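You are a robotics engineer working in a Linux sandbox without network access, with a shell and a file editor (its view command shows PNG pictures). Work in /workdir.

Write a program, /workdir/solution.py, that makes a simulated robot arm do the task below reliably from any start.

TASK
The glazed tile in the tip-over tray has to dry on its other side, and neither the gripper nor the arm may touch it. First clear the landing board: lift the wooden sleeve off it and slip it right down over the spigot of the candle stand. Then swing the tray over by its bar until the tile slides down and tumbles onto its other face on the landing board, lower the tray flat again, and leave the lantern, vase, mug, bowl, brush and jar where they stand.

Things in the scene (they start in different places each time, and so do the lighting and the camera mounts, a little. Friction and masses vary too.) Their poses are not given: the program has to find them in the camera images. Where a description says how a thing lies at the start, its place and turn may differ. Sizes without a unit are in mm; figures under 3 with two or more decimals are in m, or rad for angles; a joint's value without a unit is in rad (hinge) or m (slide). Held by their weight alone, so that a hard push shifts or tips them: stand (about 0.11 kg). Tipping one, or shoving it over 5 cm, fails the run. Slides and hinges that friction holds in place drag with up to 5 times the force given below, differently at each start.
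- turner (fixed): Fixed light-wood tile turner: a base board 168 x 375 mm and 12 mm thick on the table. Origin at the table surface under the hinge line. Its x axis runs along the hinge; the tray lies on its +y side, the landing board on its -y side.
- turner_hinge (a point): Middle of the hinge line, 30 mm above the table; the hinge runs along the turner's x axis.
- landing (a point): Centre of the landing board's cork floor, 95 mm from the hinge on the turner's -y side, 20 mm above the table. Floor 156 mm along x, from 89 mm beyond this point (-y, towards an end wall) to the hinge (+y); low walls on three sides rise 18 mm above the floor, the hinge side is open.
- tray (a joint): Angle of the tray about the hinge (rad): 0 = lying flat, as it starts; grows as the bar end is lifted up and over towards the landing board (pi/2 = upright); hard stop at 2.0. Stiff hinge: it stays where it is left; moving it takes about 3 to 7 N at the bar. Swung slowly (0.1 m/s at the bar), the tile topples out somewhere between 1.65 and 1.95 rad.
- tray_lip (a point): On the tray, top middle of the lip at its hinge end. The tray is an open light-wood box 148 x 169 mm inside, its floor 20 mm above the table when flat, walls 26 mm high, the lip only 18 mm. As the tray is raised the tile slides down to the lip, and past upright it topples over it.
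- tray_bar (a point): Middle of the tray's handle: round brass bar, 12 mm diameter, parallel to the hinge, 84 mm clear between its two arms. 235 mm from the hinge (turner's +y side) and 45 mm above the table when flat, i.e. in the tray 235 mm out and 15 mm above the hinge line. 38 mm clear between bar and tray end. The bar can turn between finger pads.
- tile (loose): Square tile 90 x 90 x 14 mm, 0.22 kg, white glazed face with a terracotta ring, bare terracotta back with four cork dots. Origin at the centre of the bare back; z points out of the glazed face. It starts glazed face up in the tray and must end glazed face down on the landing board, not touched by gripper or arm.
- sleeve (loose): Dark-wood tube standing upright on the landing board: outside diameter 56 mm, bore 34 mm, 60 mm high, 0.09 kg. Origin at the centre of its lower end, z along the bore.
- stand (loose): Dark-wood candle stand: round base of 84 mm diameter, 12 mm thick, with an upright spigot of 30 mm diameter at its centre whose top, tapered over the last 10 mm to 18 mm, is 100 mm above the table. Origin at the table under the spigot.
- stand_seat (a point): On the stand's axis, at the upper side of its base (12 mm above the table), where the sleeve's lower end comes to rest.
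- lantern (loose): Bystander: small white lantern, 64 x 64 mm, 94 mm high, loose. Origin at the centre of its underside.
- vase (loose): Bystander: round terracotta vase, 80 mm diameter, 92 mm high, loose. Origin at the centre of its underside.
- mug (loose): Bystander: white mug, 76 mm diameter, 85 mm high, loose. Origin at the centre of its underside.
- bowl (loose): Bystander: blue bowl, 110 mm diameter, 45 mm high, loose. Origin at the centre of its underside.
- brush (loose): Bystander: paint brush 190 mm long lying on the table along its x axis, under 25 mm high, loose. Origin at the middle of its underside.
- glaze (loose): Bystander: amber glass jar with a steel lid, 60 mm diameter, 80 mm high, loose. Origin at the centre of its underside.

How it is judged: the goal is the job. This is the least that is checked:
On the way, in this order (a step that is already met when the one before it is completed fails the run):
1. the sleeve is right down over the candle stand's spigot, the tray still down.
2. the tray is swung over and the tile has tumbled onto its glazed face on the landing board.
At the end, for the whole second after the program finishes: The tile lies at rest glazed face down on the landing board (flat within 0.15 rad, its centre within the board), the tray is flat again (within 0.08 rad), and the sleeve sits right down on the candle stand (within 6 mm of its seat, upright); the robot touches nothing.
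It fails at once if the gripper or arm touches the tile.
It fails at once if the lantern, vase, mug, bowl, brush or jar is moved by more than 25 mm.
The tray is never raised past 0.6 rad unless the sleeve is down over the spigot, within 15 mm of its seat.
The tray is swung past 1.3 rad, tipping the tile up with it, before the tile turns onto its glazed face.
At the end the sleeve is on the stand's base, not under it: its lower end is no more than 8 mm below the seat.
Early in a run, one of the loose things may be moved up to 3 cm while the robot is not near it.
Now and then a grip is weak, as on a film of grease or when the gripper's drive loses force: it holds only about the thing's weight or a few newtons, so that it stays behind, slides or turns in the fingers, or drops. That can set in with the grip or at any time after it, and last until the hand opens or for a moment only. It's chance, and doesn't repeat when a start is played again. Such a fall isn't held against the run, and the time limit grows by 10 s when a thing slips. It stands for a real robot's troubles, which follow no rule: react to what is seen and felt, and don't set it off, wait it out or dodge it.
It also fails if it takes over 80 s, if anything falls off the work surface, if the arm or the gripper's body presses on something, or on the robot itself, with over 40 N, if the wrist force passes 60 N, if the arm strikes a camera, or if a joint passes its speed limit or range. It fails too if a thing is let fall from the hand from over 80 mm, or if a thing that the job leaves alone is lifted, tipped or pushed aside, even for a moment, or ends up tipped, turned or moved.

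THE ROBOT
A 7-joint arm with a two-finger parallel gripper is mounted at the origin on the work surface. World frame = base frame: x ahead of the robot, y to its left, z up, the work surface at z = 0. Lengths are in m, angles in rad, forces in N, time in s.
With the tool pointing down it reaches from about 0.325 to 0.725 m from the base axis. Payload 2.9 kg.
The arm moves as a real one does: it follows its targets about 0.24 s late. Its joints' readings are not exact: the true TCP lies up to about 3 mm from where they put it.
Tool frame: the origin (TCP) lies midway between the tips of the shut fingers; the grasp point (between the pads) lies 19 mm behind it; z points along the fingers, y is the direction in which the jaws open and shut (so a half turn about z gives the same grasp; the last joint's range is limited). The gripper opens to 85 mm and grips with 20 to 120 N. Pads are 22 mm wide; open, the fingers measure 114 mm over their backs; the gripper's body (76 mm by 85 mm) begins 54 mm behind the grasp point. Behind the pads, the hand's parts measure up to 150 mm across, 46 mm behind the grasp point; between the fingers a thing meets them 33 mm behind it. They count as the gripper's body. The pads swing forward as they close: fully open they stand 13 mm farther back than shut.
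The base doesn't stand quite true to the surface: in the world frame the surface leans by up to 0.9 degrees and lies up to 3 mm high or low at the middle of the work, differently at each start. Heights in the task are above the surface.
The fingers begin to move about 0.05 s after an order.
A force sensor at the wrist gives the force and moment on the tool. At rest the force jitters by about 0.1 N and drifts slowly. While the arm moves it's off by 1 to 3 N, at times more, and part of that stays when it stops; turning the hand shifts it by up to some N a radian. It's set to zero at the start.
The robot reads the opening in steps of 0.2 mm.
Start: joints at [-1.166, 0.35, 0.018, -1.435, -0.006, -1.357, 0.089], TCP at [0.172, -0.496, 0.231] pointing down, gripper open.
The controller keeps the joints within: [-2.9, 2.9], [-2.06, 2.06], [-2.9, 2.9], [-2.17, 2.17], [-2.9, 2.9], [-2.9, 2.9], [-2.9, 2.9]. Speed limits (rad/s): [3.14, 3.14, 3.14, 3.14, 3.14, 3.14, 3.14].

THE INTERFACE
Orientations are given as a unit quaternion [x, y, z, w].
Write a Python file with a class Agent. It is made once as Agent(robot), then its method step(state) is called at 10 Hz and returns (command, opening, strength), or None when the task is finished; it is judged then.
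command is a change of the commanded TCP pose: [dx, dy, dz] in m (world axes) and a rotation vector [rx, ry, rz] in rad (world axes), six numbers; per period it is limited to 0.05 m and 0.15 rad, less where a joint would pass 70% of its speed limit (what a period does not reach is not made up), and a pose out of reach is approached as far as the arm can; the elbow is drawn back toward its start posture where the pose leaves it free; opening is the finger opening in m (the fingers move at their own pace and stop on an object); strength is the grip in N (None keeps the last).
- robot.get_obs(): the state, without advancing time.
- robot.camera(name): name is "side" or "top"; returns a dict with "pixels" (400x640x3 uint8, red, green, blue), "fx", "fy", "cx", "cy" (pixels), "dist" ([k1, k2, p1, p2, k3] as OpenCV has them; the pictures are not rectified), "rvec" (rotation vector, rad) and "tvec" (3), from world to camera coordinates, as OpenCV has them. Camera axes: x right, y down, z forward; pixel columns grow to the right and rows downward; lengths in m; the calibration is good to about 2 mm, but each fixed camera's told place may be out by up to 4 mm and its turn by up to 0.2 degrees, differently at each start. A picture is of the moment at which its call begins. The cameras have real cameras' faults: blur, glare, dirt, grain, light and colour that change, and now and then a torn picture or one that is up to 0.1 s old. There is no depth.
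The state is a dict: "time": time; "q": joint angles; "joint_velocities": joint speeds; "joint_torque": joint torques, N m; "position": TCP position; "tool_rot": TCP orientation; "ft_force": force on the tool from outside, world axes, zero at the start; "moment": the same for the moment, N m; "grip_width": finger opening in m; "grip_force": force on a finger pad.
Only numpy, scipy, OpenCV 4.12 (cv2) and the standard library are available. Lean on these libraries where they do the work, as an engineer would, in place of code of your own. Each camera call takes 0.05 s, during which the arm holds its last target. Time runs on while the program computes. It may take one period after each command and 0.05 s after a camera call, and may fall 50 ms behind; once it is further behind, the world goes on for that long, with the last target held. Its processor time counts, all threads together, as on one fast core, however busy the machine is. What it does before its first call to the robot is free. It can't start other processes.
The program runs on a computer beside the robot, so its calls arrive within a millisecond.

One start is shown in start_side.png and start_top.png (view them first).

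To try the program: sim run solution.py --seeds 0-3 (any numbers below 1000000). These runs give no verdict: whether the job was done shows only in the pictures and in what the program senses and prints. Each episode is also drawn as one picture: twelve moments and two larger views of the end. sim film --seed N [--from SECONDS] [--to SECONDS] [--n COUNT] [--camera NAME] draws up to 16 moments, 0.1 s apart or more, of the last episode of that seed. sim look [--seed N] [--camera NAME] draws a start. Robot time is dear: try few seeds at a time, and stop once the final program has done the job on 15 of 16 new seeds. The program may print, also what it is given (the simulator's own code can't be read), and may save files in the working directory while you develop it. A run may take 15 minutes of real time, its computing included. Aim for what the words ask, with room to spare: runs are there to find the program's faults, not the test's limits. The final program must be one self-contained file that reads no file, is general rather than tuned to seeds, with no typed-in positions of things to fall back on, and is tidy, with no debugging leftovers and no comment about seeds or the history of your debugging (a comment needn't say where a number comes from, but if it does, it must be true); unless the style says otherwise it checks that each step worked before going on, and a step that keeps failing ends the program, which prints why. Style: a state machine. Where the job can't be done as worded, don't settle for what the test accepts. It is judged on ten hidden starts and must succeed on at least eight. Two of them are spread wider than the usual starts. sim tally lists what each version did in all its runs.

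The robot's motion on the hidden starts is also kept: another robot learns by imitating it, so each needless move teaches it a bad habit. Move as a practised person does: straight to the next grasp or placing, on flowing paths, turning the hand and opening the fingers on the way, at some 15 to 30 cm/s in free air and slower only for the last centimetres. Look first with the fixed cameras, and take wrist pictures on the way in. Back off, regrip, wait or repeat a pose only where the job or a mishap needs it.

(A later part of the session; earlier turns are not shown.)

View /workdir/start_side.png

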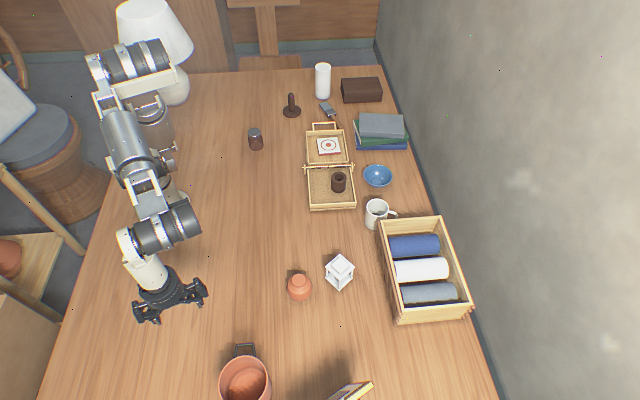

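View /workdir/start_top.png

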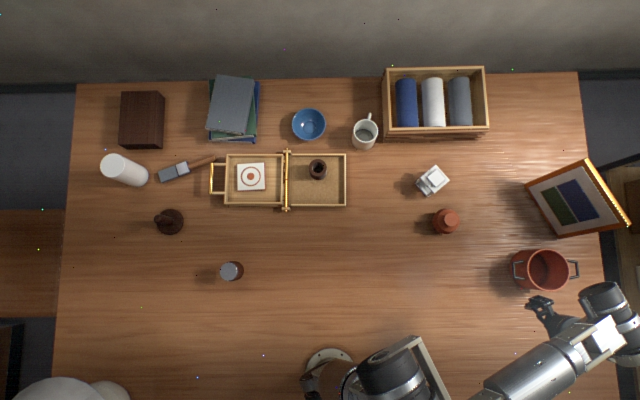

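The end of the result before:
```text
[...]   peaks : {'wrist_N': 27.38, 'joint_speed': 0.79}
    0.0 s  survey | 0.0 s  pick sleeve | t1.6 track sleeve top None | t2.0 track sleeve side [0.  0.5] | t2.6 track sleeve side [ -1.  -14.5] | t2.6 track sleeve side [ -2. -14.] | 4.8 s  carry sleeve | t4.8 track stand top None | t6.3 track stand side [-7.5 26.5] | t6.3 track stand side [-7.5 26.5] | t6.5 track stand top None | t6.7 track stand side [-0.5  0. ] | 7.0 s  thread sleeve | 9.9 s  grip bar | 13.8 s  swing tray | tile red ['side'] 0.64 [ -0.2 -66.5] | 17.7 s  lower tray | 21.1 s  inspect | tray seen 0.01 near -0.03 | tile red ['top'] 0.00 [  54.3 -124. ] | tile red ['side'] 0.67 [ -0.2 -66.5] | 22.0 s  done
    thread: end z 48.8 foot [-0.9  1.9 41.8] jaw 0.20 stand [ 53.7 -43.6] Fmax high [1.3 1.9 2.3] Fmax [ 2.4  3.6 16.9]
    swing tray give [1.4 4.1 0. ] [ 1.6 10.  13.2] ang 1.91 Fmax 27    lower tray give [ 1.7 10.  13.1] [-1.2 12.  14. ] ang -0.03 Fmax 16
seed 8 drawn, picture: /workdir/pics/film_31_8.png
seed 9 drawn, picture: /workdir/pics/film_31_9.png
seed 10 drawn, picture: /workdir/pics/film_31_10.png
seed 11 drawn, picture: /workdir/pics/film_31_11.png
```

View /workdir/pics/film_31_9.png

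```bash
cd /workdir; cat > pl.py <<'E'
import pickle,sys,numpy as np
np.set_printoptions(precision=1,suppress=True,linewidth=200)
d=pickle.load(open('data/r%s.pkl'%sys.argv[1],'rb')); a,b=map(float,sys.argv[2:4]); L=d['log']
for p,l in zip(L,L[1:]):
    if a<=l['time']<=b: print('%.2f'%l['time'],l['state'][:6],l['position']*1e3,'v%.0f'%(np.linalg.norm(l['position']-p['position'])/(l['time']-p['time'])*100),l['pose'][:3]*1e3,l['ft_force'],'w%.1f g%.0f a%.2f'%(l['grip_width']*1e3,l['grip_force'],l['ang']),'qd %.2f'%abs(l['joint_velocities']).max())
E
python3 pl.py 11 0 23
cat > pic.py <<'E'
import pickle,sys,numpy as np,cv2
d=pickle.load(open('data/r%s.pkl'%sys.argv[1],'rb')); a,b=map(float,sys.argv[2:4])
P=[p for p in d['pics'] if a<=p[0]<=b][:12]; A=[]
for t,n,c in P:
    im=(c['pixels'][70:370,90:530] if n=='top' else c['pixels'][50:350,100:540])[...,::-1].copy(); cv2.putText(im,'%.1f'%t,(5,20),0,.6,(0,255,0)); A.append(im)
A+=[A[0]*0]*(-len(A)%4)
cv2.imwrite('m.png',np.vstack([np.hstack(A[i:i+4]) for i in range(0,len(A),4)]))
E
python3 pic.py 10 1 23
```

View /workdir/m.png

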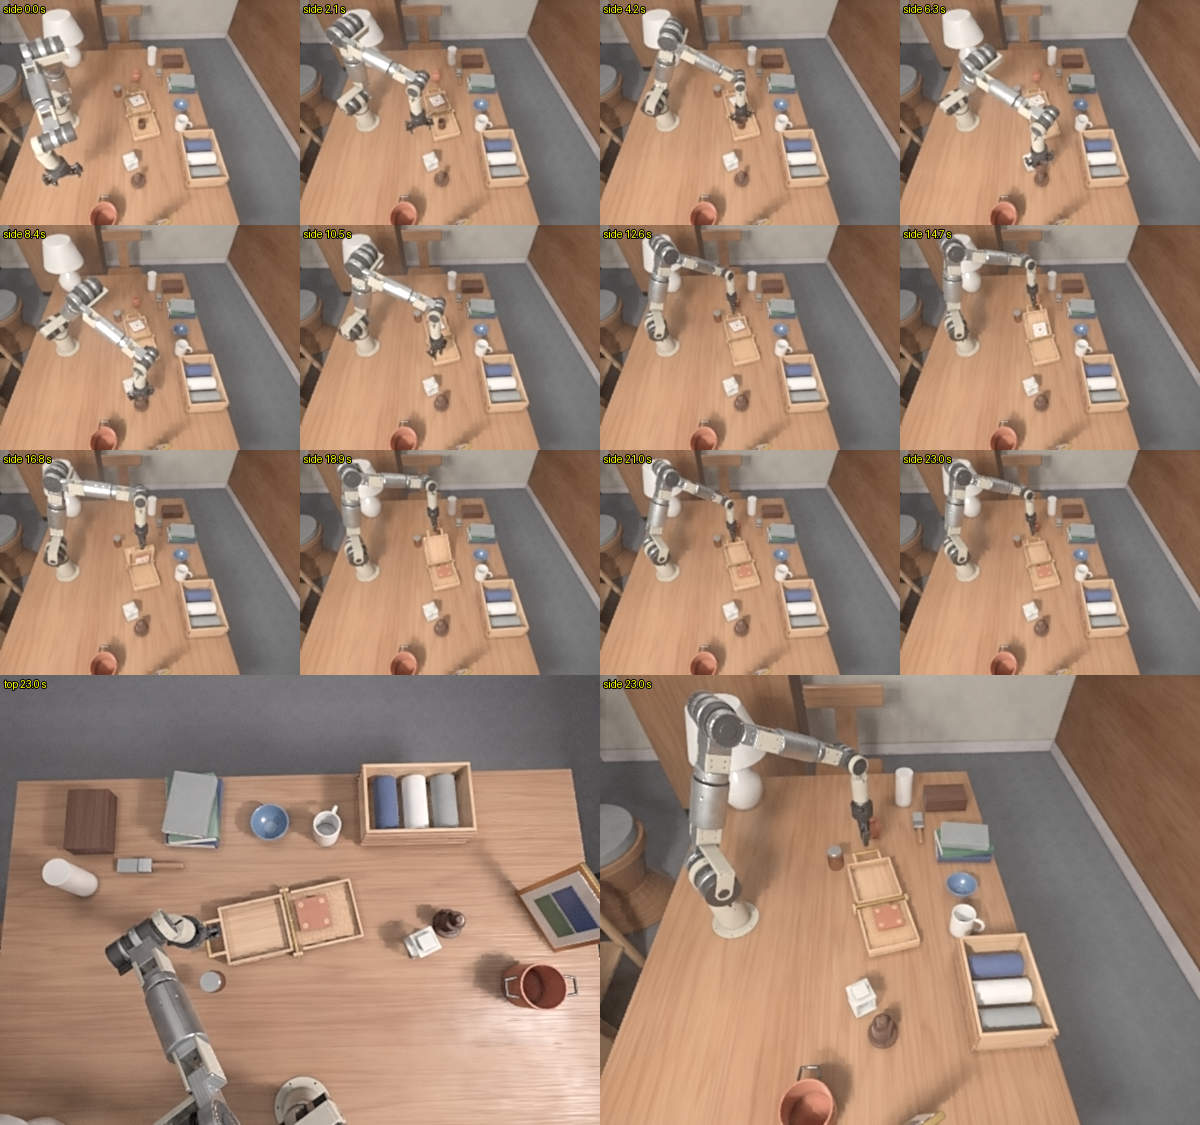

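```text
0.61 pick s [ 173.6 -493.3  225.7] v0 [ 190.  -478.9  222.3] [-0.1 -0.1  0.7] w85.0 g0 a0.00 qd 0.00
0.71 pick s [ 173.8 -493.7  225.9] v1 [ 205.6 -465.2  219.2] [-1.  -1.2  0.4] w85.0 g0 a0.00 qd 0.11
0.81 pick s [ 178.9 -489.8  226.4] v6 [ 225.7 -447.6  215.2] [-0.1 -1.1  0.9] w85.0 g0 a0.00 qd 0.23
0.91 pick s [ 188.4 -481.7  225.9] v12 [ 246.5 -429.3  211. ] [-0.3 -0.9  0.9] w85.0 g0 a0.00 qd 0.36
1.01 pick s [ 201.4 -470.   223.7] v18 [ 267.3 -411.   206.8] [-1.1 -0.5  1.8] w85.0 g0 a0.00 qd 0.49
1.11 pick s [ 219.2 -455.1  220.4] v23 [ 288.1 -392.8  202.7] [-2.1 -0.5  0.1] w85.0 g0 a0.00 qd 0.58
1.21 pick s [ 238.7 -438.5  216.7] v26 [ 308.9 -374.5  198.5] [0.4 0.5 0.5] w85.0 g0 a0.00 qd 0.64
1.31 pick s [ 259.  -421.   212.8] v27 [ 329.7 -356.2  194.4] [-0.8 -0.1  1.3] w85.0 g0 a0.00 qd 0.67
1.41 pick s [ 279.5 -403.2  208.8] v28 [ 350.5 -338.   190.2] [ 0.3 -1.4 -0.2] w85.0 g0 a0.00 qd 0.68
1.51 pick s [ 300.2 -385.2  204.7] v28 [ 371.4 -319.7  186.1] [ 0.6 -0.1  0.5] w85.0 g0 a0.00 qd 0.70
1.61 pick s [ 320.8 -367.1  200.6] v28 [ 392.2 -301.5  181.9] [-1.4 -0.6  0.4] w85.0 g0 a0.00 qd 0.70
1.76 pick s [ 351.4 -339.9  197.4] v27 [ 423.4 -274.1  175.7] [0.6 0.3 1.7] w85.0 g0 a0.00 qd 0.57
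1.86 pick s [ 369.9 -323.3  195. ] v25 [ 444.2 -255.8  171.5] [-0.9 -0.9  1.3] w85.0 g0 a0.00 qd 0.65
1.96 pick s [ 386.2 -307.7  189.2] v23 [ 465.  -237.5  167.4] [ 0.9  0.  -0. ] w85.0 g0 a0.00 qd 0.75
2.11 pick s [ 415.6 -278.9  181.7] v28 [ 496.2 -210.   161.1] [ 0.  -0.3  1.6] w85.0 g0 a0.00 qd 0.58
2.21 pick s [ 437.7 -258.9  178.2] v30 [ 516.5 -192.2  156.3] [-0.1 -0.5  0.3] w85.0 g0 a0.00 qd 0.60
2.31 pick s [ 459.3 -240.5  174. ] v29 [ 534.9 -176.1  148.7] [-0.1 -1.4  0.9] w85.0 g0 a0.00 qd 0.66
2.41 pick s [ 481.6 -222.5  169.1] v29 [ 547.7 -164.8  137.7] [ 0.7 -1.9  1.7] w85.0 g0 a0.00 qd 0.60
2.51 pick s [ 502.7 -204.2  163.4] v29 [ 552.  -161.   124.5] [-0.1 -0.3  1.9] w85.0 g0 a0.00 qd 0.50
2.61 pick s [ 521.1 -186.2  155.7] v27 [ 552.  -161.   107.5] [-0.2  0.1  1.5] w85.0 g0 a0.00 qd 0.38
2.81 pick s [ 542.4 -166.5  138. ] v17 [ 551.2 -169.    85.4] [ 1.6 -1.   1.3] w85.0 g0 a0.00 qd 0.16
2.91 pick s [ 548.3 -163.6  129.2] v11 [ 550.5 -175.3   75.2] [-0.3  0.5  1.3] w85.0 g0 a0.00 qd 0.25
3.01 pick s [ 552.4 -166.2  116.8] v13 [ 550.5 -175.3   67.2] [0.3 0.4 1.3] w85.0 g0 a0.00 qd 0.31
3.11 pick s [ 552.2 -170.5  101.8] v16 [ 550.5 -175.3   60.8] [-0.1 -0.3  1.5] w85.0 g0 a0.00 qd 0.27
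3.21 pick s [ 550.9 -174.8   89. ] v14 [ 550.5 -175.3   60. ] [-0.2 -0.4  0.4] w85.0 g0 a0.00 qd 0.23
3.31 pick s [ 549.3 -179.3   79. ] v11 [ 550.5 -175.3   60. ] [-0.1 -0.1  0.3] w85.0 g0 a0.00 qd 0.17
3.41 pick s [ 547.5 -183.6   72.6] v8 [ 550.5 -175.3   60. ] [-0.6 -0.5  0.5] w85.0 g0 a0.00 qd 0.09
3.51 pick s [ 548.  -182.4   69.3] v4 [ 550.5 -175.3   60. ] [-0.5 -1.3  1.8] w85.0 g0 a0.00 qd 0.05
3.61 pick s [ 549.4 -178.3   67.5] v5 [ 550.5 -175.3   60. ] [-0.1 -0.5  1.1] w85.0 g0 a0.00 qd 0.08
3.71 pick s [ 549.9 -175.8   66.6] v3 [ 550.5 -175.3   60. ] [-0.4  0.2  1. ] w85.0 g0 a0.00 qd 0.07
3.81 pick s [ 550.  -174.3   66. ] v2 [ 550.5 -175.3   60. ] [0.  0.1 0.6] w85.0 g0 a0.00 qd 0.04
3.91 pick s [ 549.1 -175.5   65.5] v2 [ 550.5 -175.3   60. ] [0.1 0.1 0.6] w85.0 g0 a0.00 qd 0.05
4.01 pick s [ 548.2 -177.1   64.7] v2 [ 550.5 -175.3   60. ] [0.2 0.1 0.8] w85.0 g0 a0.00 qd 0.04
4.11 pick s [ 547.5 -178.4   63.7] v2 [ 550.5 -175.3   60. ] [-0.3 -0.4  0.8] w85.0 g0 a0.00 qd 0.04
4.21 pick s [ 546.8 -179.6   62.5] v2 [ 550.5 -175.3   60. ] [-0.5 -0.2  0.7] w85.0 g0 a0.00 qd 0.04
4.31 pick s [ 546.9 -181.    61.7] v2 [ 550.5 -175.3   60. ] [-0.2 -0.4  0.3] w85.0 g0 a0.00 qd 0.05
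4.41 pick s [ 548.5 -179.5   61.5] v2 [ 550.5 -175.3   60. ] [ 0.1 -0.2  0.9] w85.0 g0 a0.00 qd 0.05
4.51 pick s [ 550.  -177.5   61.2] v2 [ 550.5 -175.3   60. ] [-0.4 -0.   1. ] w79.4 g0 a0.00 qd 0.04
4.61 pick s [ 550.9 -176.2   61. ] v2 [ 550.5 -175.3   60. ] [-0.4 -0.1  0.8] w65.8 g0 a0.00 qd 0.03
4.71 pick s [ 551.9 -175.8   62. ] v1 [ 550.5 -175.3   60. ] [-0.1 -0.7  1.9] w54.1 g52 a0.00 qd 0.05
4.81 carry  [ 552.  -175.8   61.8] v0 [ 550.5 -175.3   63.5] [ 0.  -0.3  4. ] w54.1 g52 a0.00 qd 0.03
5.01 carry  [ 552.  -175.5   61. ] v0 [ 550.5 -175.3   81.9] [ 0.1 -0.9  2.7] w53.9 g24 a0.00 qd 0.01
5.11 carry  [ 552.1 -175.1   61.1] v0 [ 550.5 -175.3  101.4] [-0.1 -0.2 -0.4] w53.9 g23 a0.00 qd 0.05
5.21 carry  [ 550.9 -174.3   64.2] v3 [ 550.5 -175.6  121.6] [-0.5  0.5 -2. ] w53.9 g23 a0.00 qd 0.24
5.31 carry  [ 551.1 -174.7   77.2] v13 [ 550.5 -179.6  142.4] [-0.5 -0.2 -0.3] w53.9 g23 a0.00 qd 0.32
5.41 carry  [ 552.1 -175.1   94.6] v17 [ 550.3 -190.7  162.1] [-0.4 -0.5 -0.3] w53.9 g23 a0.00 qd 0.39
5.51 carry  [ 552.7 -175.6  113.2] v19 [ 550.1 -209.8  175.6] [ 0.4  0.4 -0.5] w53.9 g23 a0.00 qd 0.44
5.61 carry  [ 554.1 -177.2  132.7] v20 [ 549.7 -235.6  181.4] [-1.2  0.1  0.3] w53.9 g23 a0.00 qd 0.45
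5.71 carry  [ 555.1 -185.6  150.5] v20 [ 549.3 -263.4  181.8] [-1.4 -1.  -0.2] w53.9 g23 a0.00 qd 0.42
5.81 carry  [ 555.1 -202.5  165.3] v22 [ 549.  -291.4  181.8] [-0.3 -0.5 -0.8] w53.9 g23 a0.00 qd 0.42
5.91 carry  [ 555.6 -224.3  177.1] v25 [ 548.6 -319.4  181.8] [0.6 1.4 0.3] w53.9 g23 a0.00 qd 0.43
6.01 carry  [ 555.2 -249.1  181.6] v25 [ 548.2 -347.4  181.8] [ 0.  -0.1 -1. ] w53.9 g23 a0.00 qd 0.47
6.11 carry  [ 555.3 -275.   183.6] v26 [ 547.8 -375.4  181.8] [-0.8  0.4  0.5] w53.9 g23 a0.00 qd 0.51
6.21 carry  [ 555.4 -302.2  184.6] v27 [ 547.4 -403.1  181.7] [-0.1  0.4  0.3] w53.9 g23 a0.00 qd 0.57
6.31 carry  [ 555.5 -330.   185.1] v28 [ 547.1 -427.4  181. ] [-0.2 -0.1 -0.7] w53.9 g23 a0.00 qd 0.63
6.51 carry  [ 551.2 -382.9  184.9] v27 [ 544.5 -446.4  177.8] [-1.2 -0.5 -1.4] w53.9 g23 a0.00 qd 0.46
6.66 carry  [ 549.8 -407.4  184.8] v16 [ 542.2 -447.7  170.9] [ 0.1  1.4 -0.4] w53.9 g23 a0.00 qd 0.43
6.81 carry  [ 552.5 -424.8  182.7] v12 [ 540.  -440.   160.4] [ 1.4  0.5 -0.6] w53.9 g23 a0.00 qd 0.28
6.91 carry  [ 549.3 -434.7  179.1] v11 [ 538.9 -436.6  157.8] [ 1.5 -1.5  1. ] w53.9 g23 a0.00 qd 0.14
7.01 thread [ 543.7 -442.6  175. ] v11 [ 538.9 -436.6  153.8] [-0.8 -0.9  1.4] w53.9 g23 a0.00 qd 0.24
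7.11 thread [ 540.8 -443.6  165.8] v10 [ 538.9 -436.6  149.8] [-1.8 -1.5 -0.3] w53.9 g23 a0.00 qd 0.26
7.21 thread [ 543.4 -436.7  157.3] v11 [ 538.9 -436.6  149.8] [ 0.1  0.4 -0.9] w53.9 g23 a0.00 qd 0.18
7.31 thread [ 545.  -432.8  152.9] v6 [ 538.9 -436.6  149.8] [ 0.5  1.  -0.6] w53.9 g23 a0.00 qd 0.13
7.41 thread [ 542.  -435.5  151.3] v4 [ 538.9 -436.6  149.8] [-0.5 -0.3 -0.5] w53.9 g23 a0.00 qd 0.06
7.51 thread [ 539.8 -437.7  150.9] v3 [ 538.9 -436.6  145.8] [-0.6  0.2 -0.2] w53.9 g23 a0.00 qd 0.04
7.61 thread [ 538.3 -439.3  150.8] v2 [ 538.9 -436.6  141.8] [-0.8 -0.6 -0.2] w53.9 g23 a0.00 qd 0.03
7.71 thread [ 539.3 -438.1  149.6] v2 [ 538.9 -436.6  137.8] [-0.3 -0.2  0.1] w53.9 g23 a0.00 qd 0.05
7.81 thread [ 540.1 -437.1  147.6] v2 [ 538.9 -436.6  133.8] [ 0.2 -0.1  0.2] w53.9 g23 a0.00 qd 0.07
7.91 thread [ 540.4 -436.8  145.3] v2 [ 538.9 -436.6  129.8] [-0.4 -0.4 -0.2] w53.9 g23 a0.00 qd 0.08
8.01 thread [ 540.3 -437.1  142.9] v2 [ 538.9 -436.6  125.8] [-0.4 -0.1 -0.1] w53.9 g23 a0.00 qd 0.08
8.11 thread [ 540.4 -437.4  140.4] v2 [ 538.9 -436.6  121.8] [-0.1  0.   0.3] w53.9 g23 a0.00 qd 0.09
8.21 thread [ 540.5 -437.1  135.8] v5 [ 538.9 -436.6  115.5] [-0.2 -0.3  0.2] w53.9 g23 a0.00 qd 0.09
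8.31 thread [ 540.6 -436.7  130.3] v6 [ 538.9 -436.6  105.4] [ 0.3 -0.2 -0. ] w53.9 g23 a0.00 qd 0.09
8.41 thread [ 540.5 -436.7  124.6] v6 [ 538.9 -436.6   94.4] [-0.3 -0.3  0.4] w53.9 g23 a0.00 qd 0.12
8.51 thread [ 540.5 -436.6  117.3] v7 [ 538.9 -436.6   83.4] [ 0.2 -0.3 -0.5] w53.9 g23 a0.00 qd 0.16
8.61 thread [ 540.5 -436.6  108.3] v9 [ 538.9 -436.6   72.4] [-0.5 -0.7  0.2] w53.9 g23 a0.00 qd 0.20
8.71 thread [ 540.4 -436.6   98.2] v10 [ 538.9 -436.6   65.4] [-0.9 -0.1 -0. ] w53.9 g23 a0.00 qd 0.21
8.81 thread [ 540.4 -436.6   87.7] v11 [ 538.9 -436.6   61.4] [-0.5 -0.6  0.4] w53.9 g23 a0.00 qd 0.20
8.91 thread [ 540.3 -436.5   78.2] v10 [ 538.9 -436.6   58.9] [-0.3 -0.5 -0.1] w53.9 g23 a0.00 qd 0.17
9.01 thread [ 540.3 -436.5   70.8] v7 [ 538.9 -436.6   56.4] [-0.2 -0.6 -0.2] w53.9 g23 a0.00 qd 0.12
9.11 thread [ 540.3 -436.5   65.7] v5 [ 538.9 -436.6   53.9] [-0.5 -0.7 -0.2] w53.9 g23 a0.00 qd 0.09
9.21 thread [ 540.4 -436.5   61.9] v4 [ 538.9 -436.6   51.4] [ 0.3 -0.9  0.3] w53.9 g23 a0.00 qd 0.07
9.31 thread [ 540.4 -436.5   58.8] v3 [ 538.9 -436.6   48.9] [-0.3  0.2  0. ] w53.9 g23 a0.00 qd 0.06
9.41 thread [ 540.4 -436.5   56. ] v3 [ 538.9 -436.6   46.4] [-0.2  0.1 -0.1] w53.9 g23 a0.00 qd 0.05
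9.51 thread [ 540.2 -436.4   53.8] v2 [ 538.9 -436.6   43.9] [-0.2  0.1  3.1] w53.9 g23 a0.00 qd 0.02
9.61 thread [ 540.4 -436.7   52.4] v2 [ 538.9 -436.6   41.4] [0.  0.5 4.8] w53.4 g54 a0.00 qd 0.10
9.71 thread [ 540.4 -436.8   52.2] v0 [ 540.4 -436.8   52.2] [-3.1  2.6 18.3] w53.4 g56 a0.00 qd 0.01
9.81 thread [ 541.8 -437.1   48.8] v4 [ 540.4 -436.8   52.2] [ 1.1 -1.7  0.5] w59.1 g0 a0.00 qd 0.20
9.91 grip b [ 540.3 -436.2   46.7] v3 [ 540.4 -436.8   55.7] [-0.6 -0.5  2. ] w71.6 g0 a0.00 qd 0.08
10.01 grip b [ 539.  -435.4   46.5] v2 [ 540.4 -436.8   66.2] [-0.4  0.3  0.3] w72.0 g0 a0.00 qd 0.11
10.11 grip b [ 538.9 -435.4   48.5] v2 [ 540.4 -436.8   83.7] [0.1 0.1 0.9] w72.0 g0 a0.00 qd 0.08
10.21 grip b [ 539.3 -435.2   51.7] v3 [ 540.9 -433.9  106.6] [ 0.2 -0.5 -0.7] w72.0 g0 a0.00 qd 0.15
10.31 grip b [ 540.1 -435.5   62.7] v11 [ 542.5 -422.7  124.1] [ 0.4 -0.7  0. ] w72.0 g0 a0.00 qd 0.25
10.41 grip b [ 540.9 -435.9   80.1] v17 [ 545.5 -402.3  135.4] [-0.3 -0.3  1.2] w72.0 g0 a0.00 qd 0.29
10.51 grip b [ 540.6 -434.4   98.5] v18 [ 549.5 -375.   139.8] [ 0.3 -0.5  0.8] w72.0 g0 a0.00 qd 0.28
10.61 grip b [ 543.7 -424.6  116.5] v21 [ 553.5 -347.3  140. ] [-0.6 -0.5  1.2] w72.0 g0 a0.00 qd 0.30
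10.71 grip b [ 548.2 -407.6  130.7] v23 [ 557.6 -319.6  140. ] [-0.8  0.1  1.2] w72.0 g0 a0.00 qd 0.32
10.81 grip b [ 551.  -383.7  137.7] v25 [ 561.6 -291.9  140. ] [-1.1  0.3  0.6] w66.2 g0 a0.00 qd 0.42
10.91 grip b [ 555.4 -357.8  141.2] v26 [ 565.7 -264.2  140. ] [-0.7  0.7  0. ] w51.5 g0 a0.00 qd 0.45
11.01 grip b [ 559.8 -330.8  142.9] v27 [ 569.7 -236.5  140. ] [-0.7  0.4  0.3] w36.3 g0 a0.00 qd 0.44
11.11 grip b [ 564.1 -303.   143.6] v28 [ 573.8 -208.8  140. ] [-1.2 -0.2  0.6] w34.0 g0 a0.00 qd 0.41
11.21 grip b [ 568.6 -274.4  143.8] v29 [ 577.8 -181.1  140. ] [ 0.1 -0.6  1.3] w34.0 g0 a0.00 qd 0.36
11.31 grip b [ 572.7 -246.5  143.9] v28 [ 581.9 -153.4  140. ] [ 0.4 -0.4  0.6] w34.0 g0 a0.00 qd 0.34
11.41 grip b [ 576.6 -218.9  144. ] v28 [ 585.9 -125.7  140. ] [-1.   0.2  1. ] w34.0 g0 a0.00 qd 0.34
11.51 grip b [ 580.7 -191.2  144. ] v28 [590. -98. 140.] [-0.3  0.4  0.7] w34.0 g0 a0.00 qd 0.34
11.61 grip b [ 584.7 -163.5  144. ] v28 [594.  -70.3 140. ] [ 0.4 -0.4  0.1] w34.0 g0 a0.00 qd 0.35
11.71 grip b [ 588.7 -135.8  144. ] v28 [598.1 -42.6 140. ] [ 1.5 -0.4  0.2] w34.0 g0 a0.00 qd 0.36
11.81 grip b [ 592.7 -108.1  144. ] v28 [602.1 -14.9 140. ] [ 1.5 -0.9  1.3] w34.0 g0 a0.00 qd 0.37
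11.91 grip b [596.7 -80.4 144.1] v28 [606.2  12.8 140. ] [-1.3 -0.4  1.4] w34.0 g0 a0.00 qd 0.38
12.01 grip b [600.9 -52.8 144.3] v28 [610.2  40.5 139.9] [0.4 0.6 1.6] w34.0 g0 a0.00 qd 0.39
12.11 grip b [603.5 -25.8 144.6] v27 [614.1  66.9 137.5] [0.1 0.4 1.5] w34.0 g0 a0.00 qd 0.41
12.21 grip b [606.8  -0.2 146.3] v26 [617.4  89.2 129.8] [0.5 0.2 0.6] w34.0 g0 a0.00 qd 0.42
12.31 grip b [610.8  25.5 145.9] v26 [619.1 101.5 117.2] [ 0.2 -1.3  0.7] w34.0 g0 a0.00 qd 0.43
12.41 grip b [614.6  51.9 142.8] v27 [619.6 104.3  99.6] [0.4 0.8 1.7] w34.0 g0 a0.00 qd 0.43
12.51 grip b [616.2  76.8 136. ] v26 [619.6 104.3  81.3] [-0.4 -1.3  1.4] w34.0 g0 a0.00 qd 0.39
12.61 grip b [618.2  99.8 124.3] v26 [619.6 104.3  65.4] [-1.1  2.2  1.5] w34.0 g0 a0.00 qd 0.24
12.71 grip b [622.6 103.  109.9] v15 [619.6 104.3  52.1] [ 0.7 -0.1  0.7] w34.0 g0 a0.00 qd 0.30
12.81 grip b [623.2 101.2  92.7] v17 [619.6 104.3  41.8] [0.5 0.1 1.2] w34.0 g0 a0.00 qd 0.31
12.91 grip b [623.9  99.9  77.4] v15 [619.6 104.3  33.8] [-0.7 -0.2  1.2] w34.0 g0 a0.00 qd 0.29
13.01 grip b [623.7  98.7  62.8] v15 [619.6 104.3  27.1] [-0.1 -0.3  1.1] w34.0 g0 a0.00 qd 0.25
13.11 grip b [623.4  97.6  50.5] v12 [619.6 104.3  26. ] [-0.6 -1.2  1.5] w34.0 g0 a0.00 qd 0.21
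13.21 grip b [622.4 100.8  40.6] v11 [619.6 104.3  26. ] [-0.1 -0.2  1. ] w34.0 g0 a0.00 qd 0.15
13.31 grip b [621.6 104.   33.9] v7 [619.6 104.3  26. ] [0.5 0.1 0.8] w34.0 g0 a0.00 qd 0.10
13.41 grip b [621.1 107.   30.2] v5 [619.6 104.3  26. ] [0.2 1.  0.5] w34.0 g0 a0.00 qd 0.08
13.51 grip b [620.8 107.6  28.5] v2 [619.6 104.3  26. ] [ 0.  -0.1  1. ] w28.1 g0 a0.00 qd 0.08
13.61 grip b [620.6 107.6  27.5] v1 [619.6 104.3  26. ] [1.3 7.5 4.1] w13.2 g5 a0.00 qd 0.56
13.71 grip b [620.7 108.3  27.7] v1 [619.6 104.3  26. ] [ 3.8 -0.5  6.2] w10.0 g62 a0.00 qd 0.05
13.81 swing  [620.7 108.3  27.7] v0 [620.8 107.8  33. ] [4.8 1.6 7.7] w10.0 g62 a0.01 qd 0.05
13.91 swing  [620.7 108.3  27.7] v0 [620.4 106.3  46.9] [4.7 1.3 6.3] w10.0 g62 a0.01 qd 0.04
14.01 swing  [620.7 108.3  27.8] v0 [619.8 103.4  62.6] [ 6.1  0.8 -4.8] w10.0 g61 a0.01 qd 0.05
14.11 swing  [620.6 108.2  30.3] v2 [618.9  99.6  78.1] [ 7.7  1.7 -6.3] w10.0 g61 a0.02 qd 0.14
14.21 swing  [620.3 107.7  37.5] v7 [617.7  94.8  93.3] [ 8.5  1.4 -7.9] w10.0 g60 a0.05 qd 0.23
14.31 swing  [619.8 106.3  49.9] v12 [616.2  88.9 108.1] [ 8.7  1.3 -9.4] w10.0 g60 a0.10 qd 0.26
14.41 swing  [618.9 104.   63.7] v14 [614.3  82.2 122.4] [ 7.6  1.9 -8.7] w10.0 g60 a0.16 qd 0.28
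14.51 swing  [617.6 100.7  78.3] v15 [612.   74.4 136.3] [ 7.5  0.8 -8.4] w10.0 g59 a0.23 qd 0.28
14.61 swing  [616.1  96.4  92.8] v15 [609.5  65.8 149.5] [ 7.6  2.2 -8.4] w10.0 g59 a0.29 qd 0.27
14.71 swing  [614.3  91.3 107.2] v15 [606.5  56.5 162.2] [ 5.9  4.6 -9. ] w10.0 g58 a0.35 qd 0.26
14.81 swing  [612.2  85.4 121.1] v15 [603.2  46.4 174.1] [ 5.6  5.5 -6.5] w10.0 g58 a0.42 qd 0.25
14.91 swing  [609.9  78.6 134.7] v15 [599.7  35.6 185.3] [ 5.3  6.  -7.3] w10.0 g58 a0.48 qd 0.24
15.01 swing  [607.2  70.8 147.7] v15 [595.9  24.3 195.9] [3.9 5.7 3.7] w9.9 g60 a0.55 qd 0.23
15.11 swing  [604.2  62.1 160.6] v16 [591.9  12.2 205.5] [ 4.   8.1 -3.1] w9.9 g60 a0.62 qd 0.20
15.21 swing  [601.2  53.4 172. ] v15 [587.5  -0.4 214.2] [ 2.7  9.6 -3.1] w9.9 g60 a0.68 qd 0.22
15.31 swing  [597.8  43.8 183.2] v15 [583.  -13.5 222.1] [ 3.3 11.6 -2.8] w9.9 g59 a0.74 qd 0.22
15.41 swing  [594.3  33.5 193.7] v15 [578.3 -27.  229.1] [ 2.6 13.5 -0.7] w9.9 g59 a0.80 qd 0.23
15.51 swing  [590.6  22.6 203.5] v15 [573.4 -40.8 235.2] [ 1.6 14.3  1.6] w9.9 g59 a0.87 qd 0.24
15.61 swing  [586.7  11.  212.6] v15 [568.4 -54.7 240.6] [ 1.5 16.8  7.1] w9.9 g59 a0.93 qd 0.24
15.71 swing  [582.6  -1.1 221. ] v15 [563.5 -68.  245.1] [-0.2 17.1 12.3] w9.9 g59 a1.00 qd 0.25
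15.81 swing  [578.3 -13.9 228.6] v16 [558.9 -80.2 248.7] [-1.2 18.5 16.3] w9.9 g59 a1.06 qd 0.27
15.91 swing  [573.7 -27.4 235.5] v16 [554.5 -91.4 251.4] [-1.3 17.8 17.3] w9.9 g59 a1.13 qd 0.27
16.01 swing  [568.9 -41.5 241.5] v16 [ 550.5 -101.8  253.6] [-1.4 17.8 20.7] w9.9 g59 a1.20 qd 0.25
16.11 swing  [564.3 -55.1 246.2] v15 [ 546.6 -111.3  255.1] [-4.1 16.9 18.2] w9.9 g59 a1.26 qd 0.24
16.21 swing  [560.  -68.1 249.9] v14 [ 542.8 -120.3  255.9] [-6.7 15.  16.8] w9.9 g59 a1.32 qd 0.22
16.31 swing  [555.8 -80.3 252.3] v13 [ 539.  -129.4  256.3] [-6.4 13.2 17. ] w9.9 g60 a1.38 qd 0.19
16.41 swing  [551.9 -92.2 253.6] v13 [ 535.2 -138.5  256.1] [-6.1 12.9 13.8] w9.9 g60 a1.43 qd 0.20
16.51 swing  [ 548.2 -103.   254.2] v11 [ 531.6 -147.7  255.2] [-4.1 10.2 11.5] w9.9 g60 a1.48 qd 0.20
16.61 swing  [ 544.6 -113.4  254.3] v11 [ 528.3 -157.   253.6] [0.8 8.5 7.9] w9.9 g60 a1.53 qd 0.20
16.71 swing  [ 541.3 -123.3  253.8] v10 [ 525.1 -166.2  251.6] [0.4 8.1 7.4] w9.9 g60 a1.57 qd 0.19
16.81 swing  [ 538.  -132.9  252.9] v10 [ 521.9 -175.2  249. ] [0.7 7.3 5.9] w9.9 g60 a1.62 qd 0.19
16.91 swing  [ 534.8 -142.4  251.6] v10 [ 518.8 -184.2  246.1] [1.7 7.8 6.6] w9.9 g61 a1.66 qd 0.19
17.01 swing  [ 531.6 -151.9  249.8] v10 [ 515.8 -193.1  242.6] [1.9 6.5 5.8] w9.9 g61 a1.71 qd 0.19
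17.11 swing  [ 528.5 -161.1  247.7] v10 [ 512.8 -201.8  238.7] [1.4 7.  4.5] w9.9 g61 a1.75 qd 0.19
17.21 swing  [ 525.6 -170.   245.5] v10 [ 511.4 -205.8  236.7] [1.8 6.4 3.1] w9.9 g61 a1.79 qd 0.18
17.31 swing  [ 522.6 -178.7  243.2] v9 [ 511.4 -205.8  236.7] [2.8 7.3 1.2] w9.9 g60 a1.83 qd 0.17
17.41 swing  [ 520.  -186.4  240.7] v8 [ 511.5 -205.8  236.4] [ 3.8  5.7 -2.8] w9.9 g60 a1.87 qd 0.12
17.51 swing  [ 518.3 -191.6  238.8] v6 [ 511.7 -205.7  236.2] [ 4.3  4.9 -3.2] w9.9 g60 a1.89 qd 0.07
17.61 swing  [ 517.5 -194.   237.9] v3 [ 511.8 -205.7  236. ] [ 4.3  5.3 -2. ] w9.9 g60 a1.91 qd 0.03
17.71 lower  [ 517.1 -195.1  237.4] v1 [ 517.8 -188.6  243.6] [ 3.9  5.2 -1.7] w9.9 g60 a1.91 qd 0.02
17.86 lower  [ 516.9 -195.9  237. ] v1 [ 522.1 -176.1  248.1] [ 3.5  4.9 -1.7] w9.9 g60 a1.92 qd 0.01
17.96 lower  [ 516.9 -195.8  237.1] v0 [ 528.9 -156.9  253.5] [ 3.  -2.1 -4.8] w9.9 g60 a1.92 qd 0.04
18.06 lower  [ 517.1 -194.9  237.5] v1 [ 536.5 -136.4  256.7] [  8.   -5.5 -11.6] w9.9 g59 a1.91 qd 0.22
18.16 lower  [ 520.7 -184.2  241.6] v12 [ 543.9 -115.6  258.3] [ 3.1 -5.4 -5.1] w9.9 g60 a1.86 qd 0.32
18.26 lower  [ 524.3 -173.2  245.1] v12 [551.3 -94.8 257.7] [ 3.  -6.8 -8.4] w9.9 g60 a1.81 qd 0.35
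18.36 lower  [ 529.7 -157.5  249.2] v17 [558.5 -74.1 255.2] [-0.4 -8.5 -4.4] w9.9 g60 a1.73 qd 0.39
18.46 lower  [ 536.  -138.8  252.7] v20 [565.5 -53.7 250.7] [-1.7 -7.3 -4.2] w9.9 g59 a1.65 qd 0.42
18.56 lower  [ 542.9 -118.6  254.6] v21 [572.3 -33.8 244.4] [-2.2 -7.  -1. ] w9.9 g59 a1.56 qd 0.41
18.66 lower  [549.6 -98.9 254.5] v21 [578.6 -14.4 236.3] [-7.4 -5.5  4.7] w9.9 g59 a1.47 qd 0.41
18.76 lower  [556.6 -78.3 252.4] v22 [584.7   4.2 226.7] [-6.6 -4.2 10.1] w9.9 g58 a1.37 qd 0.40
18.86 lower  [563.7 -57.6 247.9] v22 [590.5  21.9 215.5] [-5.5 -1.6 14.6] w9.7 g60 a1.27 qd 0.38
18.96 lower  [570.8 -36.8 240.4] v23 [595.8  38.6 202.5] [-6.8 -1.3 12.7] w9.7 g61 a1.17 qd 0.36
19.06 lower  [577.4 -17.4 231.2] v22 [600.7  53.9 187.7] [-5.4 -0.9 10.8] w9.7 g62 a1.08 qd 0.34
19.16 lower  [583.6   0.7 220.3] v22 [605.1  67.9 171.5] [-6.8 -0.2 10.4] w9.7 g62 a0.98 qd 0.32
19.26 lower  [589.3  17.4 208.1] v21 [608.9  80.3 153.8] [-9.  -1.8  6.9] w9.7 g63 a0.88 qd 0.29
19.36 lower  [594.6  32.7 194.6] v21 [611.9  91.  134.8] [-11.2  -2.5   5.5] w9.7 g63 a0.79 qd 0.26
19.46 lower  [599.7  47.5 179.1] v22 [614.4  99.9 114.8] [-11.3  -1.4   5.4] w9.7 g64 a0.69 qd 0.30
19.56 lower  [604.4  60.9 162. ] v22 [616.2 106.7  95.3] [-9.6 -2.   6.4] w9.7 g65 a0.59 qd 0.34
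19.66 lower  [608.5  72.8 143.9] v22 [617.2 110.7  80.1] [-7.3 -2.   6.7] w9.7 g66 a0.49 qd 0.36
19.76 lower  [612.   82.9 125.1] v22 [617.8 113.1  68.4] [-5.2 -1.7  5.7] w9.7 g67 a0.40 qd 0.36
19.86 lower  [614.7  90.6 107.3] v20 [618.  114.4  59.3] [-5.3 -2.1  5. ] w9.7 g68 a0.31 qd 0.33
19.96 lower  [616.7  96.1  91.8] v16 [618.1 115.2  52.4] [-4.5 -1.7  6.1] w9.7 g69 a0.24 qd 0.28
20.06 lower  [618.   99.8  79.1] v13 [618.2 115.7  47.1] [-3.1 -1.8  6.7] w9.7 g70 a0.18 qd 0.23
20.16 lower  [618.9 102.2  69. ] v10 [618.3 116.1  43.1] [-1.5 -0.8  6.6] w9.7 g70 a0.13 qd 0.18
20.26 lower  [619.5 103.8  61. ] v8 [618.4 116.3  39.1] [-1.7 -0.4  7.9] w9.7 g70 a0.10 qd 0.14
20.36 lower  [619.9 104.9  54.8] v6 [618.5 116.5  35.1] [-1.2 -0.7  7.3] w9.7 g71 a0.07 qd 0.11
20.46 lower  [620.2 105.6  49.7] v5 [618.5 116.6  31.1] [-1.  -0.5  7. ] w9.7 g71 a0.05 qd 0.10
20.56 lower  [620.4 106.2  45.2] v5 [618.6 116.7  28.2] [-1.2 -0.3  7. ] w9.7 g71 a0.03 qd 0.08
20.66 lower  [620.6 106.7  41. ] v4 [618.6 116.7  28.2] [-1.  -0.7  7.1] w9.7 g71 a0.01 qd 0.08
20.76 lower  [620.8 107.1  37.3] v4 [618.6 116.7  28.2] [-0.8 -0.5  6.8] w9.7 g72 a-0.01 qd 0.06
20.86 lower  [620.9 107.3  34.8] v2 [618.5 116.7  28.2] [-0.8 -0.8  7. ] w9.7 g72 a-0.02 qd 0.03
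20.96 lower  [620.9 107.4  33.6] v1 [618.5 116.7  28.2] [-1.2 -0.4  7.1] w9.7 g72 a-0.03 qd 0.02
21.06 inspec [620.9 107.4  32.9] v1 [620.9 107.4  32.9] [-1.1 -0.6  7.2] w9.7 g72 a-0.03 qd 0.01
21.16 inspec [621.1 109.8  32. ] v3 [620.9 107.4  32.9] [ 0.8 -0.6  2.7] w15.6 g2 a-0.03 qd 0.68
21.26 inspec [620.9 113.8  31.4] v4 [620.9 107.4  36.5] [0.8 0.6 1.5] w30.5 g0 a-0.03 qd 0.04
21.36 inspec [620.4 115.9  31.3] v2 [620.9 107.4  47. ] [ 0.1 -0.2  0.9] w34.0 g0 a-0.03 qd 0.04
21.46 inspec [619.3 113.1  31.3] v3 [620.9 107.4  64.4] [ 0.5 -0.4  0.9] w34.0 g0 a-0.03 qd 0.08
21.56 inspec [618.3 108.2  33. ] v5 [620.9 107.4  82.9] [-0.1 -0.  -0.2] w34.0 g0 a-0.03 qd 0.15
21.66 inspec [620.4 103.2  43.9] v12 [620.9 107.4  94.9] [ 0.2 -0.7  0.2] w34.0 g0 a-0.03 qd 0.24
21.76 inspec [622.  103.7  59.9] v16 [620.9 107.4  99.5] [0.3 0.1 1. ] w34.0 g0 a-0.03 qd 0.29
21.86 inspec [622.5 105.6  75.8] v16 [620.9 107.4 100. ] [-0.5 -0.1  1.6] w34.0 g0 a-0.03 qd 0.26
21.96 done [622.7 106.5  87.6] v12 [620.9 107.4 100. ] [-0.7  0.3  1.5] w34.0 g0 a0.01 qd 0.18
```

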